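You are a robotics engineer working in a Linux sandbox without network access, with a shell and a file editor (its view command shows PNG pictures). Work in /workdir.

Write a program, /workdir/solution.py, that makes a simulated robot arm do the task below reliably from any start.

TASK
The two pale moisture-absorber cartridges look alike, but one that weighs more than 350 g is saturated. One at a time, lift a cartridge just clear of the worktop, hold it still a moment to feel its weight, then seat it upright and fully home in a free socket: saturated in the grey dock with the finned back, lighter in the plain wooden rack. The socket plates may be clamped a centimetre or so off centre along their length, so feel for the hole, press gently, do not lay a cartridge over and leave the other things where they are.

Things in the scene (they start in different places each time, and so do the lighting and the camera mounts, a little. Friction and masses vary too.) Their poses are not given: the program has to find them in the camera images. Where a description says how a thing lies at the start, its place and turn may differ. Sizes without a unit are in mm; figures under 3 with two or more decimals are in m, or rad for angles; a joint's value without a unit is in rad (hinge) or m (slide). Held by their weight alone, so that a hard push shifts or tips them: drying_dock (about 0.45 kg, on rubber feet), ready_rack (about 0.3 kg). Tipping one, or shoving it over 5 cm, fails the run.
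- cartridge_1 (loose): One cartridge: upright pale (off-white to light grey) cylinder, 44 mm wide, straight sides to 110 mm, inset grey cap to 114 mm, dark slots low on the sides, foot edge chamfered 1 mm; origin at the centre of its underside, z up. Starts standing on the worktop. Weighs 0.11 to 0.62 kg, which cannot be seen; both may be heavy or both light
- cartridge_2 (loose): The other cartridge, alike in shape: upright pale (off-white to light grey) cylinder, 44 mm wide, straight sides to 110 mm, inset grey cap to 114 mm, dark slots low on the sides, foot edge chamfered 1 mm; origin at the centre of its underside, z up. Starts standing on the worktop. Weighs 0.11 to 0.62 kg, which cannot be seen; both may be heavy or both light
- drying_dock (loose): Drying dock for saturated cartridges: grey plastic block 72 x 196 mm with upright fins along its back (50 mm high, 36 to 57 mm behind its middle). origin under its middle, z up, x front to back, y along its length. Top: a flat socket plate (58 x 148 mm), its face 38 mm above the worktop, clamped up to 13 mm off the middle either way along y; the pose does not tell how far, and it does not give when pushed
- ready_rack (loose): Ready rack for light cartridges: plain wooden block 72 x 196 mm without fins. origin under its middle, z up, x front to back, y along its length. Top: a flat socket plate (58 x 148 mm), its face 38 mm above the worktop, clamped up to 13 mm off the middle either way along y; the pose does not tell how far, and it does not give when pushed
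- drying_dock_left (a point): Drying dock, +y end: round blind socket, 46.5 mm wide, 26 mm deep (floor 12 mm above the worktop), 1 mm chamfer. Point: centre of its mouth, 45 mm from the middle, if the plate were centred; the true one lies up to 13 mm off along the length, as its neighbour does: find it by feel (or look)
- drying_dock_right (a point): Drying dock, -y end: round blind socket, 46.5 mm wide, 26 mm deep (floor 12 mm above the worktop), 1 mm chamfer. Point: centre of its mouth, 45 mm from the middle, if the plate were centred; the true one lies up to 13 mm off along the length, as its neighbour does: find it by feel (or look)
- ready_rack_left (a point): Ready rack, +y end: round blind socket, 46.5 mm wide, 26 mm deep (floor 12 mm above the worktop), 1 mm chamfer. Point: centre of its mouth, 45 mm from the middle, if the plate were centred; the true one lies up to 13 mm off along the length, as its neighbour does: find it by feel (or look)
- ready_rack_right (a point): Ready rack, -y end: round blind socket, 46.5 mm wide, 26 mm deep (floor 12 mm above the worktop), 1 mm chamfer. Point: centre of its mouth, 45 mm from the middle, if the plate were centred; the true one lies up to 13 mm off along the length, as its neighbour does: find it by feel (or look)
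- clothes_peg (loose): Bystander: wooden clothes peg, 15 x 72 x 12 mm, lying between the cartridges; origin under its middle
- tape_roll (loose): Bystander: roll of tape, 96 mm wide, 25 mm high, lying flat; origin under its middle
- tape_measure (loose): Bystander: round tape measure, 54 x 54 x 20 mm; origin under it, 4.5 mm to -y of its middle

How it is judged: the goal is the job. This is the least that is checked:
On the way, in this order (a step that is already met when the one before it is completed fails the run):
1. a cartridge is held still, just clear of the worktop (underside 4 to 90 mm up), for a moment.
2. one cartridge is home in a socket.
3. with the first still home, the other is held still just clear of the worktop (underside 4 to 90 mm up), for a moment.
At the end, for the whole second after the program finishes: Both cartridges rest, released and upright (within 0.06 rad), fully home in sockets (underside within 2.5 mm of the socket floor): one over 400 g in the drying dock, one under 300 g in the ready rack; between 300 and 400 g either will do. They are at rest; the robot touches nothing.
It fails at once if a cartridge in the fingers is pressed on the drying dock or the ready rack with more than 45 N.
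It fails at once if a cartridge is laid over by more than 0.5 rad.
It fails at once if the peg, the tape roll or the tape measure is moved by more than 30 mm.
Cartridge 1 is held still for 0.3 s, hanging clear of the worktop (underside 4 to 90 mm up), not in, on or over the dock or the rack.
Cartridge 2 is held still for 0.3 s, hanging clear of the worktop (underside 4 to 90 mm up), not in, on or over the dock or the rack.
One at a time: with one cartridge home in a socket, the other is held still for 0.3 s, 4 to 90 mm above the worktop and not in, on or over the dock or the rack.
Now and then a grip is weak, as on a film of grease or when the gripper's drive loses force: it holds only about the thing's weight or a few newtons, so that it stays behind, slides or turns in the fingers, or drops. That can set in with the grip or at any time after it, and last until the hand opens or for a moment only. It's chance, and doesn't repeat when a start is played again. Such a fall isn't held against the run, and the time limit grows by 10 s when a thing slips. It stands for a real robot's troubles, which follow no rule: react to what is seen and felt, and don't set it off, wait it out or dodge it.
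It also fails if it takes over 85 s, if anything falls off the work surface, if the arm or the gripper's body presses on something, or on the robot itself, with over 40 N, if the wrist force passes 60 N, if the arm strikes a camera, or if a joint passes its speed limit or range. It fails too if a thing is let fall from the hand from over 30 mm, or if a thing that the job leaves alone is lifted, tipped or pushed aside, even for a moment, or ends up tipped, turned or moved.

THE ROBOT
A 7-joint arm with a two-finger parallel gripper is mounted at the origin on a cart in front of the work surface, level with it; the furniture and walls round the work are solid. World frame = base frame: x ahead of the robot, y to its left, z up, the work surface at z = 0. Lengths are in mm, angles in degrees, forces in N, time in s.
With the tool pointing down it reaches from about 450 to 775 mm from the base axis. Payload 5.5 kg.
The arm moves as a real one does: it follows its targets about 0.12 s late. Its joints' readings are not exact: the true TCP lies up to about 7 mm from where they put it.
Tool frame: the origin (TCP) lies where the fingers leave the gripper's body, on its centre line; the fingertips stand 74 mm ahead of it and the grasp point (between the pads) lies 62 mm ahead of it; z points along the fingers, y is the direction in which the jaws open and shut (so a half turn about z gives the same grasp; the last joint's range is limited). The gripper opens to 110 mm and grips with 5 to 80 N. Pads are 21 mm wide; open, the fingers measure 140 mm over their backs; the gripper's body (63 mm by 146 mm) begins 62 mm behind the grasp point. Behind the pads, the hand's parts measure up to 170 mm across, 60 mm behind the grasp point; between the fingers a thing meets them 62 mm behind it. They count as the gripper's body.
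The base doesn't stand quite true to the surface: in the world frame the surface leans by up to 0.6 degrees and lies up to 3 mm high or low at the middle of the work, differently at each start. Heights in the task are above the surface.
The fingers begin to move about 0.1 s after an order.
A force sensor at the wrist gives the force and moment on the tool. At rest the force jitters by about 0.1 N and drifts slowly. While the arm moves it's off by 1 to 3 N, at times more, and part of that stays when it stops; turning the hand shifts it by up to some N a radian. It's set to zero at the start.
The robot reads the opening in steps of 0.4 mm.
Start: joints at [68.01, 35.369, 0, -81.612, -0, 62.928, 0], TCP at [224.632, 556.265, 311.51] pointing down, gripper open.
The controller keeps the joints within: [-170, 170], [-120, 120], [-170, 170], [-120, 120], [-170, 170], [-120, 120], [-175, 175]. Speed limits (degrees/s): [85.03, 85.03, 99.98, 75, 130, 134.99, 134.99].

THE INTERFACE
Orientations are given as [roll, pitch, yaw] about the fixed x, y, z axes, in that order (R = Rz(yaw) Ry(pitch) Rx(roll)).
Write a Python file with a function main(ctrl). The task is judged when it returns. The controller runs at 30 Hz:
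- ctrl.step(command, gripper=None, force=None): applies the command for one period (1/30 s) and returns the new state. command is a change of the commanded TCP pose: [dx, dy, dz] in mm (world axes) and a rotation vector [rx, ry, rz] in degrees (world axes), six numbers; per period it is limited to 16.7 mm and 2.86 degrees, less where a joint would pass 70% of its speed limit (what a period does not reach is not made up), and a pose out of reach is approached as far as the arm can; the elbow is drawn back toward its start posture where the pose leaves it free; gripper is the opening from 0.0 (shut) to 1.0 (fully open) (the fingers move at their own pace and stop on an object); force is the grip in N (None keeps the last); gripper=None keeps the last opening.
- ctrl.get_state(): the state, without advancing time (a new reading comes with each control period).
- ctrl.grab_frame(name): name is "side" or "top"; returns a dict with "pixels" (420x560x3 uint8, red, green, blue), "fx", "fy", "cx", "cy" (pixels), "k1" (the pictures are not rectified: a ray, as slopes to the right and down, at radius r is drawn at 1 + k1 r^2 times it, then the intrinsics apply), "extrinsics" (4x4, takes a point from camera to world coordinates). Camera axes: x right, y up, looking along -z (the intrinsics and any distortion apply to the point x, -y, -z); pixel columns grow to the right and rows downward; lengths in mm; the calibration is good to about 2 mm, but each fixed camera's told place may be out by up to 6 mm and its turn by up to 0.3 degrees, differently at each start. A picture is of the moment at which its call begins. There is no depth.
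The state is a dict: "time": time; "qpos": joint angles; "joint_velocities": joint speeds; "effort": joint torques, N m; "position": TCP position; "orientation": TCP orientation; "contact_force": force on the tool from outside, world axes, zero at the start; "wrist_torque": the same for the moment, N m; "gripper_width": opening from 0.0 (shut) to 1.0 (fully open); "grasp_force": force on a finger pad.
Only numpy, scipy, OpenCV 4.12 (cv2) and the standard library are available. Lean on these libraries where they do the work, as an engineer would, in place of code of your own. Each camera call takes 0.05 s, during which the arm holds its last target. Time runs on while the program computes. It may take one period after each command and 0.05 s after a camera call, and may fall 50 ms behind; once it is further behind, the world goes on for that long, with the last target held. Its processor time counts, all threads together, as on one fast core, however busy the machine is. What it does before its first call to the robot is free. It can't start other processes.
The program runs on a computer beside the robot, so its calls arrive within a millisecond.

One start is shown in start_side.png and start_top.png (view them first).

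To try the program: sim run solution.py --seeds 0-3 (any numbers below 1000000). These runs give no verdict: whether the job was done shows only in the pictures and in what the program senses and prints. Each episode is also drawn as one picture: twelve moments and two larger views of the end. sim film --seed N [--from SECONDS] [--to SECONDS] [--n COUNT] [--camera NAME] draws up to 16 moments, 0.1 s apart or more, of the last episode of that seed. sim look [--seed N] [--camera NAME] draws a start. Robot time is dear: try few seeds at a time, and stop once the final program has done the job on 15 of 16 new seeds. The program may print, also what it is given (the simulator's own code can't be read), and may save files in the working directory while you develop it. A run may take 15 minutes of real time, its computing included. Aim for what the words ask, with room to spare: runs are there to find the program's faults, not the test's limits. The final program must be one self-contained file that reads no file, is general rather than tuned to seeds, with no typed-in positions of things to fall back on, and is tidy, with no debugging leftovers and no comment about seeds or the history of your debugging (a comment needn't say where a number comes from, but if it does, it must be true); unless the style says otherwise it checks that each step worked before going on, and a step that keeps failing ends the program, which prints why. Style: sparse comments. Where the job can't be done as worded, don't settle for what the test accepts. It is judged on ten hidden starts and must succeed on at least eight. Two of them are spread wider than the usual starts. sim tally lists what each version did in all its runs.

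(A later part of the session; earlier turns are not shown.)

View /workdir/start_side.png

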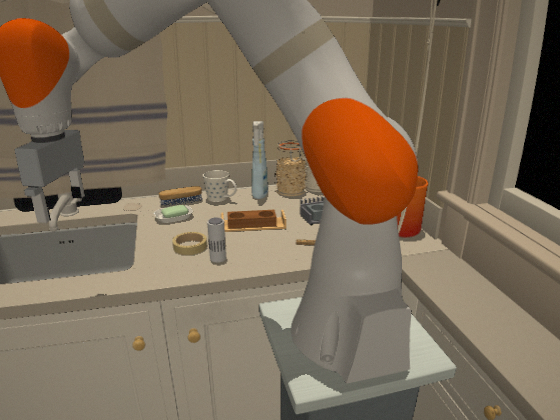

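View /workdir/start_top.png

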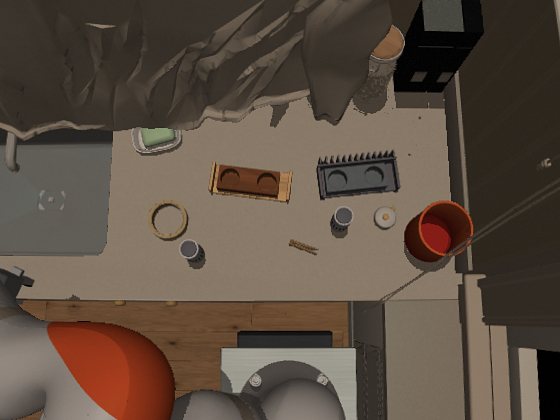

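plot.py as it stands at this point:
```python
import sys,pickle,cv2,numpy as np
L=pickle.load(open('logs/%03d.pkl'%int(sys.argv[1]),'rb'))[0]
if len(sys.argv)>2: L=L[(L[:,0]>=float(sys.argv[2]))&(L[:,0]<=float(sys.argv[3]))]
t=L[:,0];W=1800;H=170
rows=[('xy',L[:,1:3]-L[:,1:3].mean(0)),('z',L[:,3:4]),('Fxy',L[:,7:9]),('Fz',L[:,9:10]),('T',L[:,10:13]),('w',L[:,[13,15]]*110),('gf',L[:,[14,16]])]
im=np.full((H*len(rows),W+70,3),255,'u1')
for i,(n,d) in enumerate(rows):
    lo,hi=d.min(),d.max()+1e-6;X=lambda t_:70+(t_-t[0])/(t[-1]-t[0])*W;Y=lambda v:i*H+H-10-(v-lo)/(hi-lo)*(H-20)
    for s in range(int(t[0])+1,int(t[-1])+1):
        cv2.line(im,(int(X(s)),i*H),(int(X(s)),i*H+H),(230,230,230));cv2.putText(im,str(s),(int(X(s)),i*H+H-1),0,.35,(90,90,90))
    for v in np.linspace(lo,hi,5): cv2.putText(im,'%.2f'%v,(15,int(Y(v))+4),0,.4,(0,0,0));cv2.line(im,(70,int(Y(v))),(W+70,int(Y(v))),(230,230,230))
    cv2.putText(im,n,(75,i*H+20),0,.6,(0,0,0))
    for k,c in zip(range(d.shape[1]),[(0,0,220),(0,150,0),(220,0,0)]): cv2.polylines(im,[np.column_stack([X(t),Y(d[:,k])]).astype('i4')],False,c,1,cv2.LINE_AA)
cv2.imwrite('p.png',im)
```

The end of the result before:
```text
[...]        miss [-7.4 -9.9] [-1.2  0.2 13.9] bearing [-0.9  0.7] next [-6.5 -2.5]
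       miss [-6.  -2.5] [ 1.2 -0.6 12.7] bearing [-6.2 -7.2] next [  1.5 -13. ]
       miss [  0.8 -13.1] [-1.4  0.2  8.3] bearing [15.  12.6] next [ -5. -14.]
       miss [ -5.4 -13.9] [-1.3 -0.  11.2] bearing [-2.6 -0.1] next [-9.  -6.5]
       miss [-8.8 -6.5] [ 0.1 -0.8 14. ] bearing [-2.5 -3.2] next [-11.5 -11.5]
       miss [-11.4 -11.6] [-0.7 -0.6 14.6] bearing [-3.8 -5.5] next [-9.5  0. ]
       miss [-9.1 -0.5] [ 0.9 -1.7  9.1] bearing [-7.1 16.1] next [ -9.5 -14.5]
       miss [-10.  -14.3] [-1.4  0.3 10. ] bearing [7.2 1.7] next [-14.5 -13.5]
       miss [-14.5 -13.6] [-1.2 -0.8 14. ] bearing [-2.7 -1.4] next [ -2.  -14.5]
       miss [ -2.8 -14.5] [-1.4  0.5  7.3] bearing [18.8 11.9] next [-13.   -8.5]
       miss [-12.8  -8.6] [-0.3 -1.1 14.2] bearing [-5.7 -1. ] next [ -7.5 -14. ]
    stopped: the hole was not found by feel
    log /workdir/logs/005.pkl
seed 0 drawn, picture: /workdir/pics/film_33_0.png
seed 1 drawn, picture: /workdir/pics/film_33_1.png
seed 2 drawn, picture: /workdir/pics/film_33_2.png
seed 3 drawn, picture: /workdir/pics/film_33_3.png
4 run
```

```bash
cd /workdir; python3 plot.py 8 12 56; cp p.png p1.png; python3 plot.py 6 20 40; sim film --seed 1 --from 20 --to 78 --n 8 --camera side
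```

View /workdir/p1.png

View /workdir/pics/film_33_3.png

```text
picture: /workdir/pics/part_0_1.png
```

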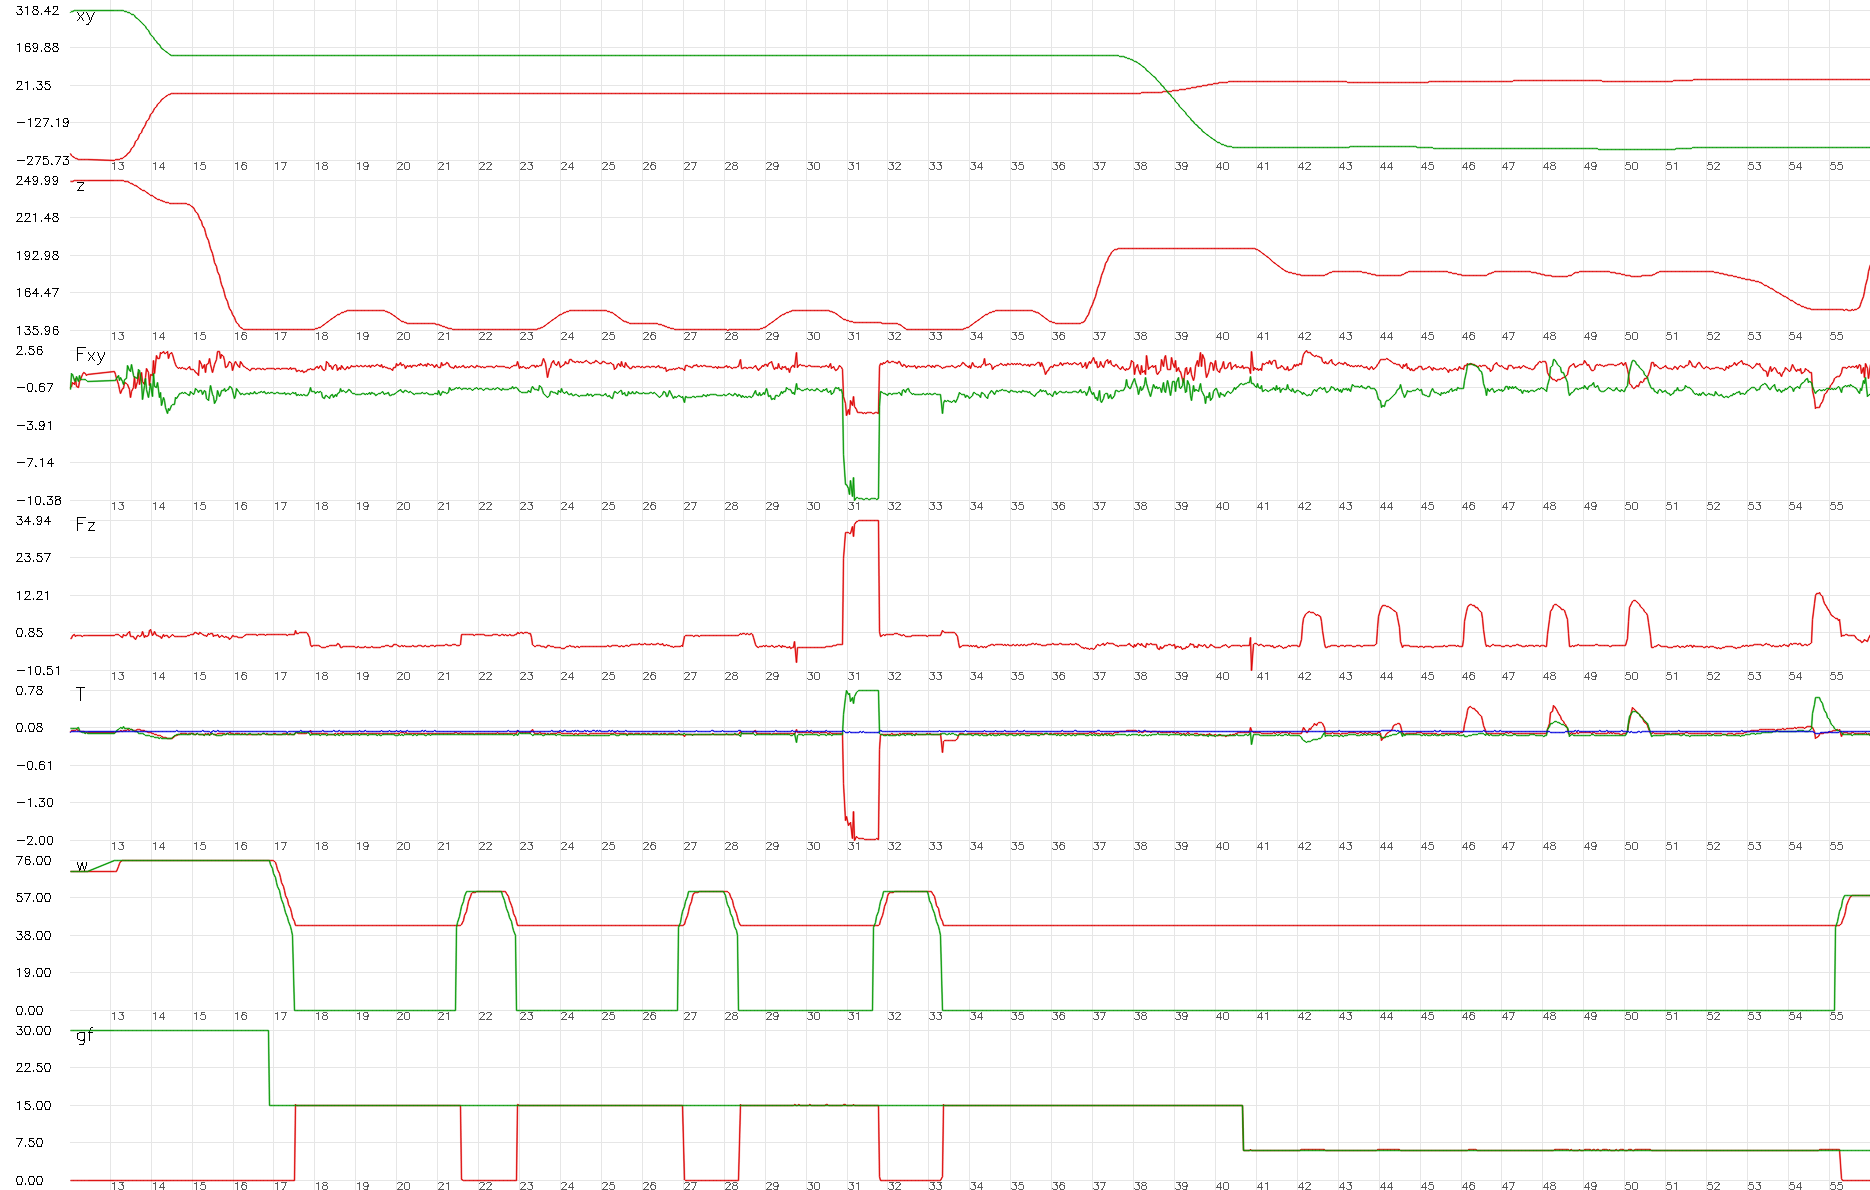

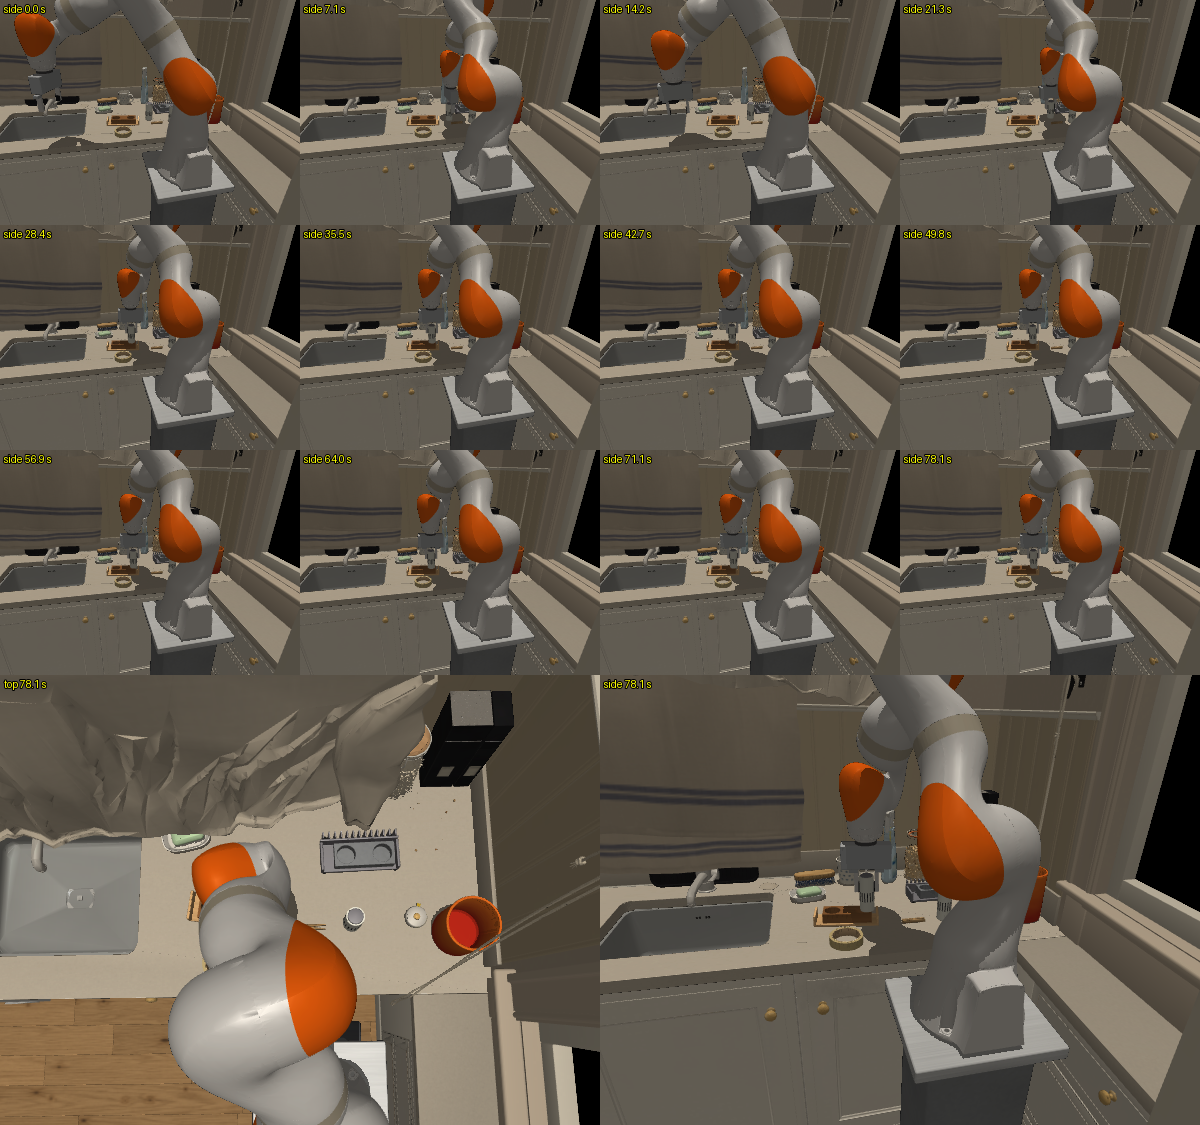

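```bash
cd /workdir; cat > q.py <<'E'
import pickle,numpy as np
np.set_printoptions(precision=2,suppress=True,linewidth=200)
def ld(n): return pickle.load(open('logs/%03d.pkl'%n,'rb'))[0]
def show(n,a,b):
    L=ld(n);m=(L[:,0]>a)&(L[:,0]<b);X=L[m][:,[0,3,7,8,9,10,11,12,13,14,15,16]];X[:,[8,10]]*=110;print(X)
E
python3 -c "
from q import *
show(8,29.45,29.8);show(8,40.5,41);show(7,17.5,21.3)
for n in (8,6,7,5):
  L=ld(n);w=L[:,13]*110
  for i in np.flatnonzero((w[1:]<44.5)&(w[:-1]>=44.5))[:3]:
    b=L[i-16:i-12,10:12].mean(0);h=np.radians(L[i,6]+180);x=np.array([np.cos(h),np.sin(h)])
    print(n,'t',L[i,0].round(1),'h',np.degrees(h).round()%360);print('  w',w[i-11:i+3]);print('  M',(L[i-11:i+3,10:12]-b)@x);print('  g',L[i-11:i+3,14])
" | cut -c1-150
```

```text
[[ 29.46 148.01   1.06  -1.    -3.47  -0.02  -0.05   0.01  42.76  14.97   0.    15.  ]
 [ 29.49 148.58   1.13  -0.99  -3.44  -0.03  -0.05   0.01  42.76  14.97   0.    15.  ]
 [ 29.52 149.12   0.91  -0.69  -3.71  -0.02  -0.05   0.01  42.76  14.97   0.    15.  ]
 [ 29.56 149.58   0.92  -0.88  -3.62  -0.02  -0.04   0.01  42.76  14.97   0.    15.  ]
 [ 29.59 149.96   0.61  -0.84  -3.49  -0.02  -0.04   0.01  42.76  14.97   0.    15.  ]
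 [ 29.62 150.27   0.93  -0.81  -3.87  -0.02  -0.06   0.02  42.76  14.97   0.    15.  ]
 [ 29.66 150.51   1.19  -1.15  -3.75  -0.02  -0.06   0.02  42.76  14.97   0.    15.  ]
 [ 29.69 150.68   1.22  -1.11  -3.77  -0.02  -0.05   0.02  42.76  14.97   0.    15.  ]
 [ 29.73 150.77   1.02  -1.26  -1.92  -0.04  -0.03   0.01  42.76  15.01   0.    15.  ]
 [ 29.76 150.85   2.33  -0.32  -8.13   0.06  -0.2    0.01  42.76  15.     0.    15.  ]
 [ 29.79 150.82   1.08  -0.83  -3.73  -0.01  -0.07   0.01  42.76  15.     0.    15.  ]]
[[ 40.52 197.86   1.07  -0.67  -3.05  -0.02  -0.05   0.02  42.76  14.99   0.    15.  ]
 [ 40.56 197.88   1.14  -0.58  -3.05  -0.02  -0.06   0.01  42.76  14.99   0.    15.  ]
 [ 40.59 197.88   1.04  -0.42  -3.07  -0.02  -0.06   0.01  42.76  14.99   0.    15.  ]
 [ 40.62 197.87   1.09  -0.31  -3.27  -0.01  -0.06   0.02  42.76  14.99   0.    15.  ]
 [ 40.66 197.88   1.2   -0.43  -3.02  -0.01  -0.06   0.01  42.76  14.99   0.    15.  ]
 [ 40.69 197.87   1.01  -0.38  -2.94  -0.01  -0.06   0.01  42.76   5.99   0.     6.  ]
 [ 40.73 197.86   1.02  -0.32  -3.03  -0.01  -0.05   0.01  42.76   5.99   0.     6.  ]
 [ 40.76 197.9    1.07  -0.31  -3.06  -0.    -0.05   0.    42.76   5.99   0.     6.  ]
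 [ 40.79 197.88   1.01  -0.27  -2.98  -0.01  -0.06   0.02  42.76   5.99   0.     6.  ]
 [ 40.83 197.88   0.98  -0.26  -3.12  -0.    -0.05   0.01  42.76   5.99   0.     6.  ]
 [ 40.86 197.85   0.51   0.26  -0.6    0.09  -0.01   0.01  42.76   6.02   0.     6.  ]
 [ 40.89 197.9    2.41  -0.34 -10.51   0.02  -0.22   0.01  42.76   6.     0.     6.  ]
 [ 40.92 197.86   0.75  -0.37  -2.91  -0.01  -0.05   0.01  42.76   6.     0.     6.  ]
 [ 40.96 197.8    1.02  -0.51  -2.34  -0.01  -0.05   0.    42.76   6.     0.     6.  ]
 [ 40.99 197.51   0.89  -0.63  -2.35  -0.02  -0.05   0.01  42.76   6.     0.     6.  ]]
[[ 17.52 136.    -0.44 ...   0.    64.82  15.  ]
 [ 17.55 136.    -0.52 ...   0.    62.59  15.  ]
 [ 17.58 135.99  -0.5  ...   0.    60.35  15.  ]
 ...
 [ 21.22 141.48  -4.45 ...  14.98   0.    15.  ]
 [ 21.25 141.49  -4.42 ...  14.98  42.    15.  ]
 [ 21.28 141.49  -4.53 ...  14.98  44.57  15.  ]]
8 t 5.6 h 117.0
  w [70.12 67.8  65.49 63.18 60.87 58.56 56.25 53.93 51.62 49.31 47.   44.69 42.76 42.38]
  M [-0.    0.   -0.   -0.   -0.01  0.    0.   -0.01  0.    0.26  0.33  0.31  0.07  0.18]
  g [ 0.    0.    0.    0.    0.    0.    0.    0.    0.    0.59  0.75  0.74 24.41 30.  ]
8 t 9.1 h 27.0
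  w [70.12 67.8  65.49 63.18 60.87 58.56 56.25 53.93 51.62 49.31 47.   44.69 42.76 42.76]
  M [ 0.01  0.   -0.   -0.   -0.01  0.    0.25  0.21  0.19  0.2   0.19  0.18  0.1   0.12]
  g [ 0.    0.    0.    0.    0.    0.01  0.62  0.5   0.48  0.48  0.48  0.47 24.8  29.94]
8 t 17.5 h 0.0
  w [68.96 67.03 64.72 62.41 60.48 58.17 55.86 53.55 51.24 49.31 47.   44.69 42.76 42.76]
  M [-0.   -0.   -0.    0.    0.    0.   -0.   -0.    0.   -0.   -0.01 -0.    0.04  0.02]
  g [ 0.    0.    0.    0.    0.    0.    0.    0.    0.    0.    0.    0.   15.02 14.96]
6 t 5.8 h 111.0
  w [70.12 67.8  65.49 63.18 60.87 58.56 56.25 53.93 51.62 49.31 47.   44.69 42.76 42.38]
  M [ 0.   -0.    0.   -0.   -0.   -0.   -0.    0.   -0.01  0.   -0.4  -0.3   0.08 -0.19]
  g [ 0.    0.    0.    0.    0.    0.    0.    0.    0.    0.    0.77  0.73 24.09 30.  ]
6 t 9.4 h 21.0
  w [70.12 67.8  65.49 63.18 60.87 58.56 56.25 53.93 51.62 49.31 47.   44.69 42.76 42.38]
  M [ 0.   -0.    0.   -0.    0.   -0.01 -0.01 -0.   -0.   -0.   -0.34 -0.28  0.06 -0.21]
  g [ 0.    0.    0.    0.    0.    0.    0.    0.    0.    0.    0.77  0.67 22.91 30.  ]
6 t 18.2 h 0.0
  w [68.96 67.03 64.72 62.41 60.48 58.17 55.86 53.55 51.24 49.31 47.   44.69 42.76 42.76]
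  M [-0.    0.    0.   -0.01  0.01 -0.    0.    0.    0.   -0.   -0.    0.   -0.16 -0.08]
  g [ 0.    0.    0.    0.    0.    0.    0.    0.    0.    0.    0.    0.   15.07 15.  ]
7 t 5.7 h 109.0
  w [70.12 67.8  65.49 63.18 60.87 58.56 56.25 53.93 51.62 49.31 47.   44.69 42.76 42.38]
  M [-0.01  0.    0.01 -0.   -0.   -0.    0.    0.   -0.    0.19  0.17  0.22  0.06  0.17]
  g [ 0.    0.    0.    0.    0.    0.    0.    0.    0.    0.39  0.37  0.52 24.44 30.  ]
7 t 9.3 h 19.0
  w [70.12 67.8  65.49 63.18 60.87 58.56 56.25 53.93 51.62 49.31 47.   44.69 42.76 42.76]
  M [ 0.   -0.    0.01  0.    0.    0.01 -0.01 -0.    0.28  0.21  0.2   0.19  0.06  0.05]
  g [ 0.    0.    0.    0.    0.    0.    0.    0.    0.55  0.48  0.47  0.45 24.49 29.95]
7 t 18.0 h 0.0
  w [68.96 67.03 64.72 62.41 60.48 58.17 55.86 53.55 51.24 49.31 47.   44.69 42.76 42.76]
  M [ 0.    0.    0.01  0.01  0.    0.01  0.    0.    0.01  0.01 -0.    0.01  0.05  0.04]
  g [ 0.    0.    0.    0.    0.    0.    0.    0.    0.    0.    0.    0.   15.03 14.97]
5 t 6.3 h 95.0
  w [70.12 67.8  65.49 63.18 60.87 58.56 56.25 53.93 51.62 49.31 47.   44.69 42.76 42.38]
  M [ 0.   -0.01 -0.   -0.   -0.    0.01 -0.    0.    0.   -0.   -0.21 -0.17 -0.11 -0.1 ]
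  g [ 0.    0.    0.    0.    0.    0.    0.    0.    0.    0.    0.38  0.39 23.08 29.92]
5 t 9.9 h 5.0
  w [70.12 67.8  65.49 63.18 60.87 58.56 56.25 53.93 51.62 49.31 47.   44.69 42.76 42.38]
  M [ 0.   -0.   -0.   -0.01  0.19  0.2   0.2   0.19  0.19  0.18  0.18  0.18 -0.1   0.04]
  g [ 0.    0.    0.    0.    0.39  0.46  0.47  0.46  0.46  0.45  0.45  0.45 23.83 29.97]
5 t 19.6 h 10.0
  w [68.96 67.03 64.72 62.41 60.48 58.17 55.86 53.55 51.24 49.31 47.   44.69 42.76 42.76]
  M [ 0.01 -0.    0.    0.   -0.    0.    0.    0.   -0.   -0.01 -0.01  0.    0.02  0.05]
  g [ 0.    0.    0.    0.    0.    0.    0.    0.    0.    0.    0.    0.   15.06 14.99]
```

```bash
cd /workdir; python3 plot.py 7 17 30; python3 -c "
from q import *
import sys;np.set_printoptions(threshold=sys.maxsize)
for n in range(9):
  L=ld(n);f=L[:,9];d=np.abs(f[1:-1]-(f[2:]+f[:-2])/2);m=(d>1.6)&(L[1:-1,14]>1)&(f[1:-1]<1)&(f[2:]<1.5)&(f[:-2]<1.5);print(n,L[1:-1][m][:,0],d[m])
show(6,27.3,29.0)
"
```

View /workdir/p.png

```text
0 [19.85] [1.71]
1 [ 9.77 11.5 ] [2.42 1.74]
2 [12.] [1.76]
3 [ 7.51 11.14] [1.77 2.54]
4 [] []
5 [ 9.92 29.07 29.63 42.57 49.93 50.5  57.2  62.23 69.93 75.1  75.67] [2.73 1.65 1.96 1.92 1.63 1.88 1.72 2.16 1.9  2.33 2.42]
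6 [27.77 29.67 30.23 32.2  33.73 34.33 37.7  38.33 40.3  42.57 45.2  45.83 48.   52.17 53.87 56.2  58.1  60.07 62.07 64.7  66.43] [2.04 1.92 1.86 1.68 2.45 2.12 2.43 2.   2.13 1.91 2.08 1.61 2.14 1.81 1.71 2.77 1.66 2.12 2.54 1.87 2.73]
7 [39.98 42.18 50.55] [1.76 1.64 1.87]
8 [29.73 29.76 29.79 40.86 40.89 40.92 48.09 48.66 50.66] [4.03 5.3  2.12 6.22 8.76 3.51 1.73 1.95 1.69]
[[ 27.33 177.16  -0.84  -0.15  -4.91   0.    -0.01   0.01  42.76   7.05   0.     7.05]
 [ 27.37 176.89  -1.01  -0.05  -4.88   0.    -0.01   0.    42.76   7.05   0.     7.05]
 [ 27.4  176.67  -0.87   0.2   -4.96   0.01  -0.01   0.    42.76   7.05   0.     7.05]
 [ 27.43 176.49  -1.01   0.13  -5.03   0.01  -0.01  -0.    42.76   7.05   0.     7.05]
 [ 27.47 176.19  -1.08  -0.07  -5.12   0.01  -0.01   0.01  42.76   7.05   0.     7.05]
 [ 27.5  175.97  -1.1   -0.15  -4.91   0.    -0.01  -0.    42.76   7.05   0.     7.05]
 [ 27.53 175.73  -0.99  -0.02  -4.86   0.    -0.    -0.    42.76   7.05   0.     7.05]
 [ 27.57 175.46  -1.14  -0.02  -4.92   0.01  -0.     0.01  42.76   7.05   0.     7.05]
 [ 27.6  175.27  -0.91  -0.    -4.85   0.    -0.01   0.01  42.76   7.05   0.     7.05]
 [ 27.63 175.06  -0.95  -0.04  -4.93  -0.    -0.01   0.    42.76   7.05   0.     7.05]
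 [ 27.67 174.76  -0.92  -0.12  -4.64  -0.    -0.    -0.    42.76   7.05   0.     7.05]
 [ 27.7  174.56  -0.85  -0.07  -4.66   0.01  -0.01   0.    42.76   7.05   0.     7.05]
 [ 27.73 174.35  -1.05  -0.03  -4.75   0.    -0.01   0.    42.76   7.05   0.     7.05]
 [ 27.77 174.11  -1.09   0.1   -4.63   0.01  -0.     0.    42.76   7.05   0.     7.05]
 [ 27.8  173.88  -1.11  -0.22  -0.44   0.02   0.01  -0.01  42.76   7.05   0.     7.05]
 [ 27.83 173.78  -0.82   0.12   2.78   0.13   0.04  -0.    42.76   7.06   0.     7.05]
 [ 27.87 173.7   -0.99   0.37   4.97   0.21   0.06  -0.01  42.76   7.06   0.     7.05]
 [ 27.9  173.64  -0.8    0.43   6.21   0.26   0.08  -0.01  42.76   7.07   0.     7.05]
 [ 27.93 173.59  -0.83   0.44   6.53   0.23   0.08  -0.01  42.76   7.07   0.     7.05]
 [ 27.97 173.58  -0.88   0.57   6.74   0.26   0.09   0.    42.76   7.07   0.     7.05]
 [ 28.   173.63  -0.94   0.29   6.64   0.22   0.08  -0.    42.76   7.07   0.     7.05]
 [ 28.03 173.59  -0.81   0.39   6.56   0.23   0.09  -0.01  42.76   7.07   0.     7.05]
 [ 28.07 173.59  -0.87   0.4    6.42   0.22   0.08  -0.    42.76   7.07   0.     7.05]
 [ 28.1  173.6   -0.8    0.43   6.22   0.23   0.08   0.01  42.76   7.07   0.     7.05]
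 [ 28.13 173.63  -0.83   0.41   5.97   0.22   0.09  -0.    42.76   7.07   0.     7.05]
 [ 28.17 173.64  -0.91   0.48   5.78   0.22   0.08  -0.    42.76   7.07   0.     7.05]
 [ 28.2  173.59  -0.92   0.5    5.61   0.22   0.1   -0.01  42.76   7.07   0.     7.05]
 [ 28.23 173.66  -0.86   0.41   5.08   0.22   0.1   -0.    42.76   7.06   0.     7.05]
 [ 28.27 173.69  -0.99   0.38   3.94   0.21   0.11   0.01  42.76   7.06   0.     7.05]
 [ 28.3  173.78  -0.95   0.37   1.08   0.16   0.11  -0.    42.76   7.06   0.     7.05]
 [ 28.33 173.96  -0.83   0.11  -3.09   0.07   0.08  -0.    42.76   7.05   0.     7.05]
 [ 28.37 174.25  -0.66  -0.1   -5.27   0.01  -0.01   0.    42.76   7.05   0.     7.05]
 [ 28.4  174.62  -0.73  -0.16  -5.12   0.     0.01   0.01  42.76   7.05   0.     7.05]
 [ 28.43 175.14  -0.99  -0.35  -5.03   0.    -0.01   0.    42.76   7.05   0.     7.05]
 [ 28.47 175.69  -0.56  -0.2   -4.39   0.    -0.01   0.    42.76   7.05   0.     7.05]
 [ 28.5  176.12  -0.49  -0.09  -4.22   0.    -0.     0.    42.76   7.05   0.     7.05]
 [ 28.53 176.48  -0.83  -0.09  -4.26   0.    -0.01   0.    42.76   7.05   0.     7.05]
 [ 28.57 176.66  -0.96  -0.23  -4.7    0.    -0.01   0.01  42.76   7.05   0.     7.05]
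 [ 28.6  176.82  -0.84  -0.21  -4.66   0.     0.     0.    42.76   7.05   0.     7.05]
 [ 28.63 176.85  -0.95  -0.05  -4.88   0.01  -0.01   0.    42.76   7.05   0.     7.05]
 [ 28.67 176.89  -0.98  -0.02  -5.01   0.01  -0.01   0.    42.76   7.05   0.     7.05]
 [ 28.7  176.92  -0.96  -0.02  -5.09   0.01  -0.01  -0.    42.76   7.05   0.     7.05]
 [ 28.73 176.96  -1.05   0.17  -5.02   0.02  -0.01   0.    42.76   7.05   0.     7.05]
 [ 28.77 176.92  -0.73   0.24  -4.82   0.03  -0.01   0.01  42.76   7.05   0.     7.05]
 [ 28.8  176.96  -0.8    0.28  -4.86   0.02  -0.01   0.    42.76   7.05   0.     7.05]
 [ 28.83 176.96  -0.85   0.29  -5.01   0.01  -0.01  -0.01  42.76   7.05   0.     7.05]
 [ 28.87 176.94  -0.89   0.16  -4.8    0.01  -0.    -0.    42.76   7.05   0.     7.05]
 [ 28.9  176.94  -0.8    0.27  -4.97   0.01  -0.01  -0.    42.76   7.05   0.     7.05]
 [ 28.93 176.92  -0.88   0.27  -5.02  -0.    -0.01  -0.01  42.76   7.05   0.     7.05]
 [ 28.97 176.89  -0.73   0.12  -5.2    0.    -0.02  -0.    42.76   7.05   0.     7.05]]
```

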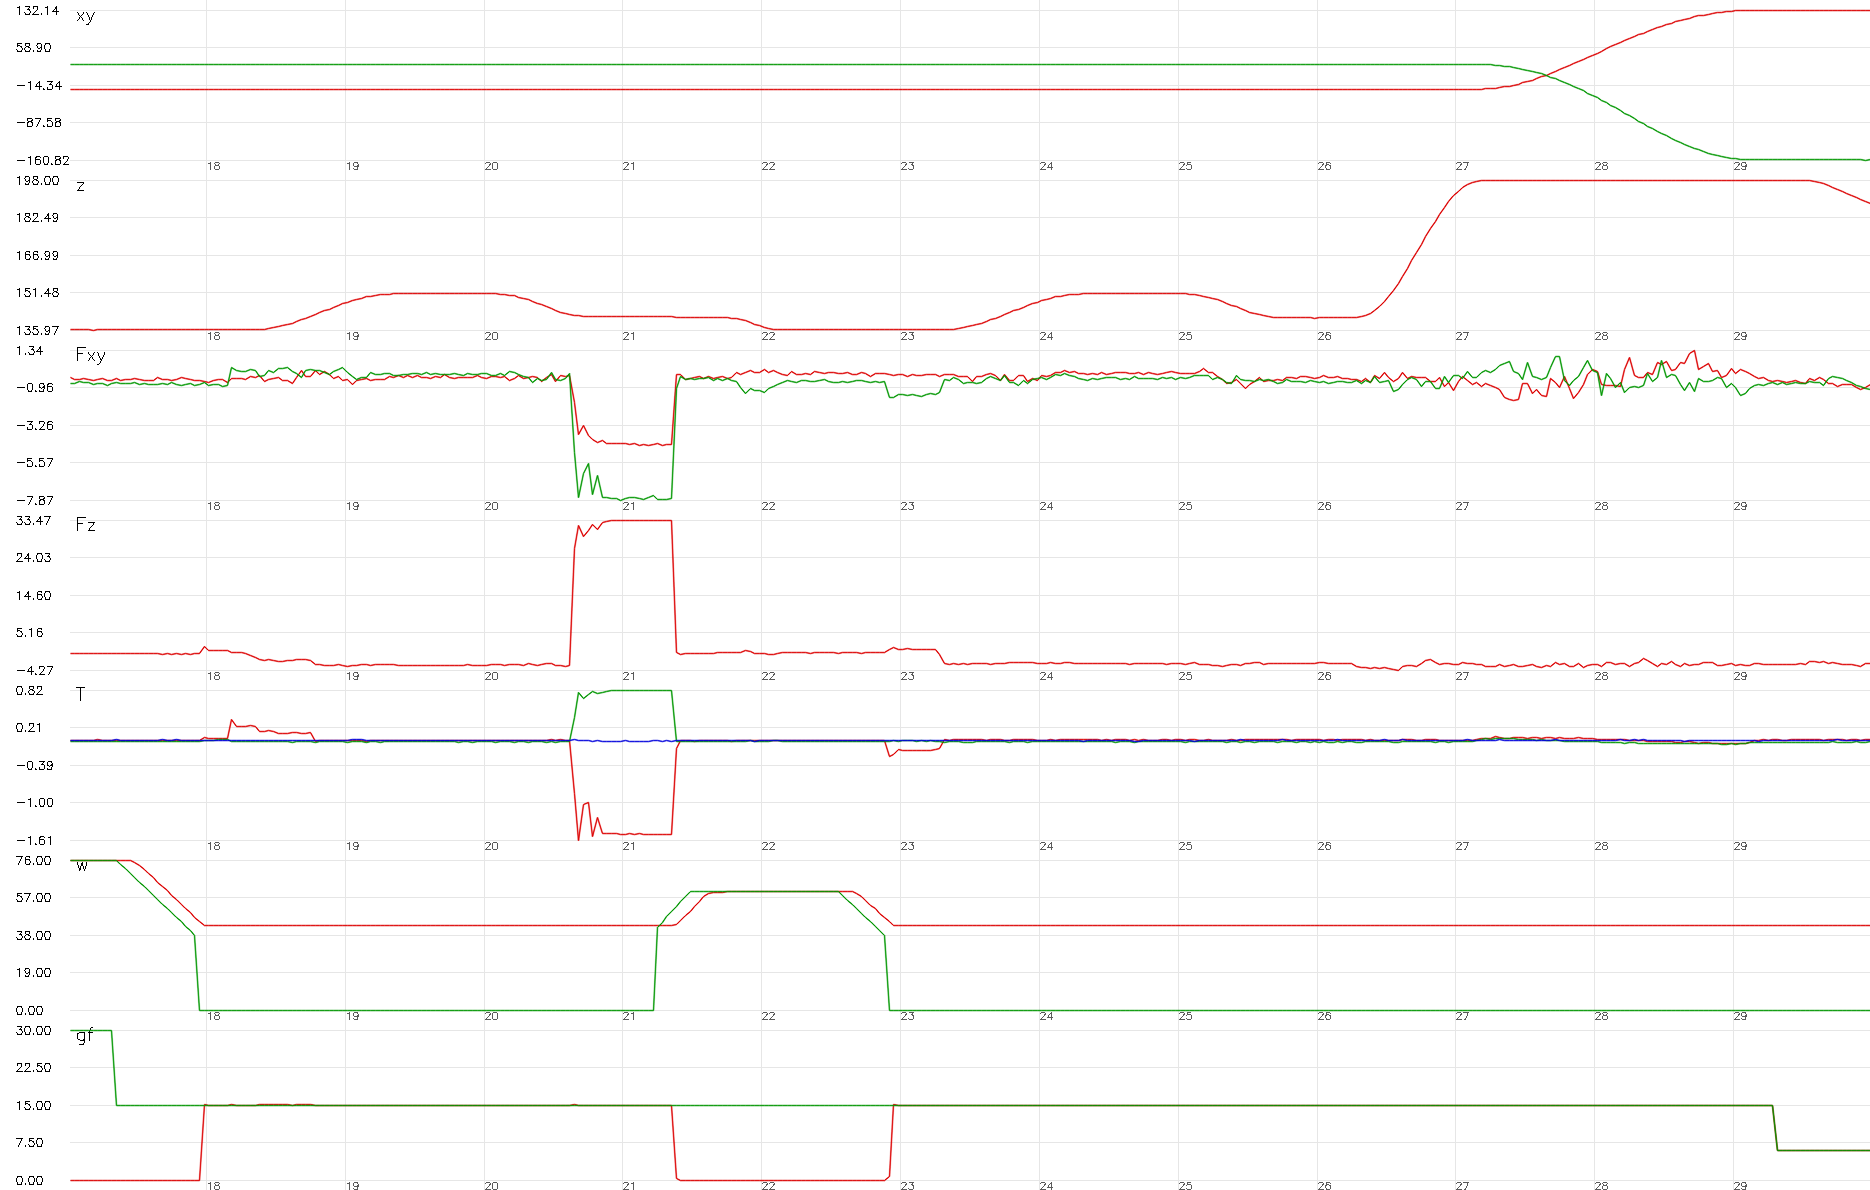

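```bash
cd /workdir; cat > pz.py <<'E'
import sys,cv2
from q import *
rows=[(8,14,41),(1,17,42),(0,18,43),(8,60,78),(5,16,26)]
W=1800;H=300;im=np.full((H*len(rows),W,3),255,'u1')
for i,(n,a,b) in enumerate(rows):
    L=ld(n);L=L[(L[:,0]>a)&(L[:,0]<b)];X=(L[:,0]-a)/27*W;Y=lambda v:i*H+40-np.clip(v,-6,1)*42
    for v in np.arange(-6,1.1,.5): cv2.line(im,(0,int(Y(v))),(W,int(Y(v))),(225,225,225));cv2.putText(im,str(v),(0,int(Y(v))),0,.35,(0,0,0))
    cv2.polylines(im,[np.column_stack([X,Y(L[:,9])]).astype('i4')],False,(0,0,220),1,cv2.LINE_AA)
    cv2.polylines(im,[np.column_stack([X,Y(-6+(L[:,3]-134)/15)]).astype('i4')],False,(200,0,0),1,cv2.LINE_AA)
cv2.imwrite('p.png',im)
E
python3 pz.py; python3 -c "
from q import *
# Fz increments by speed while free
D=[]
for n in range(9):
  L=ld(n);v=np.linalg.norm(np.diff(L[:,1:4],axis=0),axis=1)*30;v=np.convolve(v,np.ones(5)/5,'same');ok=L[1:,14]<.01
  f=L[1:,9]
  for i in range(10,len(f)-10):
    if ok[i-3:i+4].all(): D.append((v[i],f[i+1]-f[i],f[i+3]-f[i-3]))
D=np.array(D)
for a,b in ((0,3),(3,10),(10,30),(30,100),(100,400)):
  m=(D[:,0]>=a)&(D[:,0]<b);print(a,b,m.sum(),D[m,1:].std(0))
"
```

View /workdir/p.png

```text
0 3 1448 [0.22 0.35]
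3 10 144 [0.23 0.78]
10 30 239 [0.32 1.01]
30 100 723 [0.4  0.67]
100 400 1683 [0.67 0.99]
```

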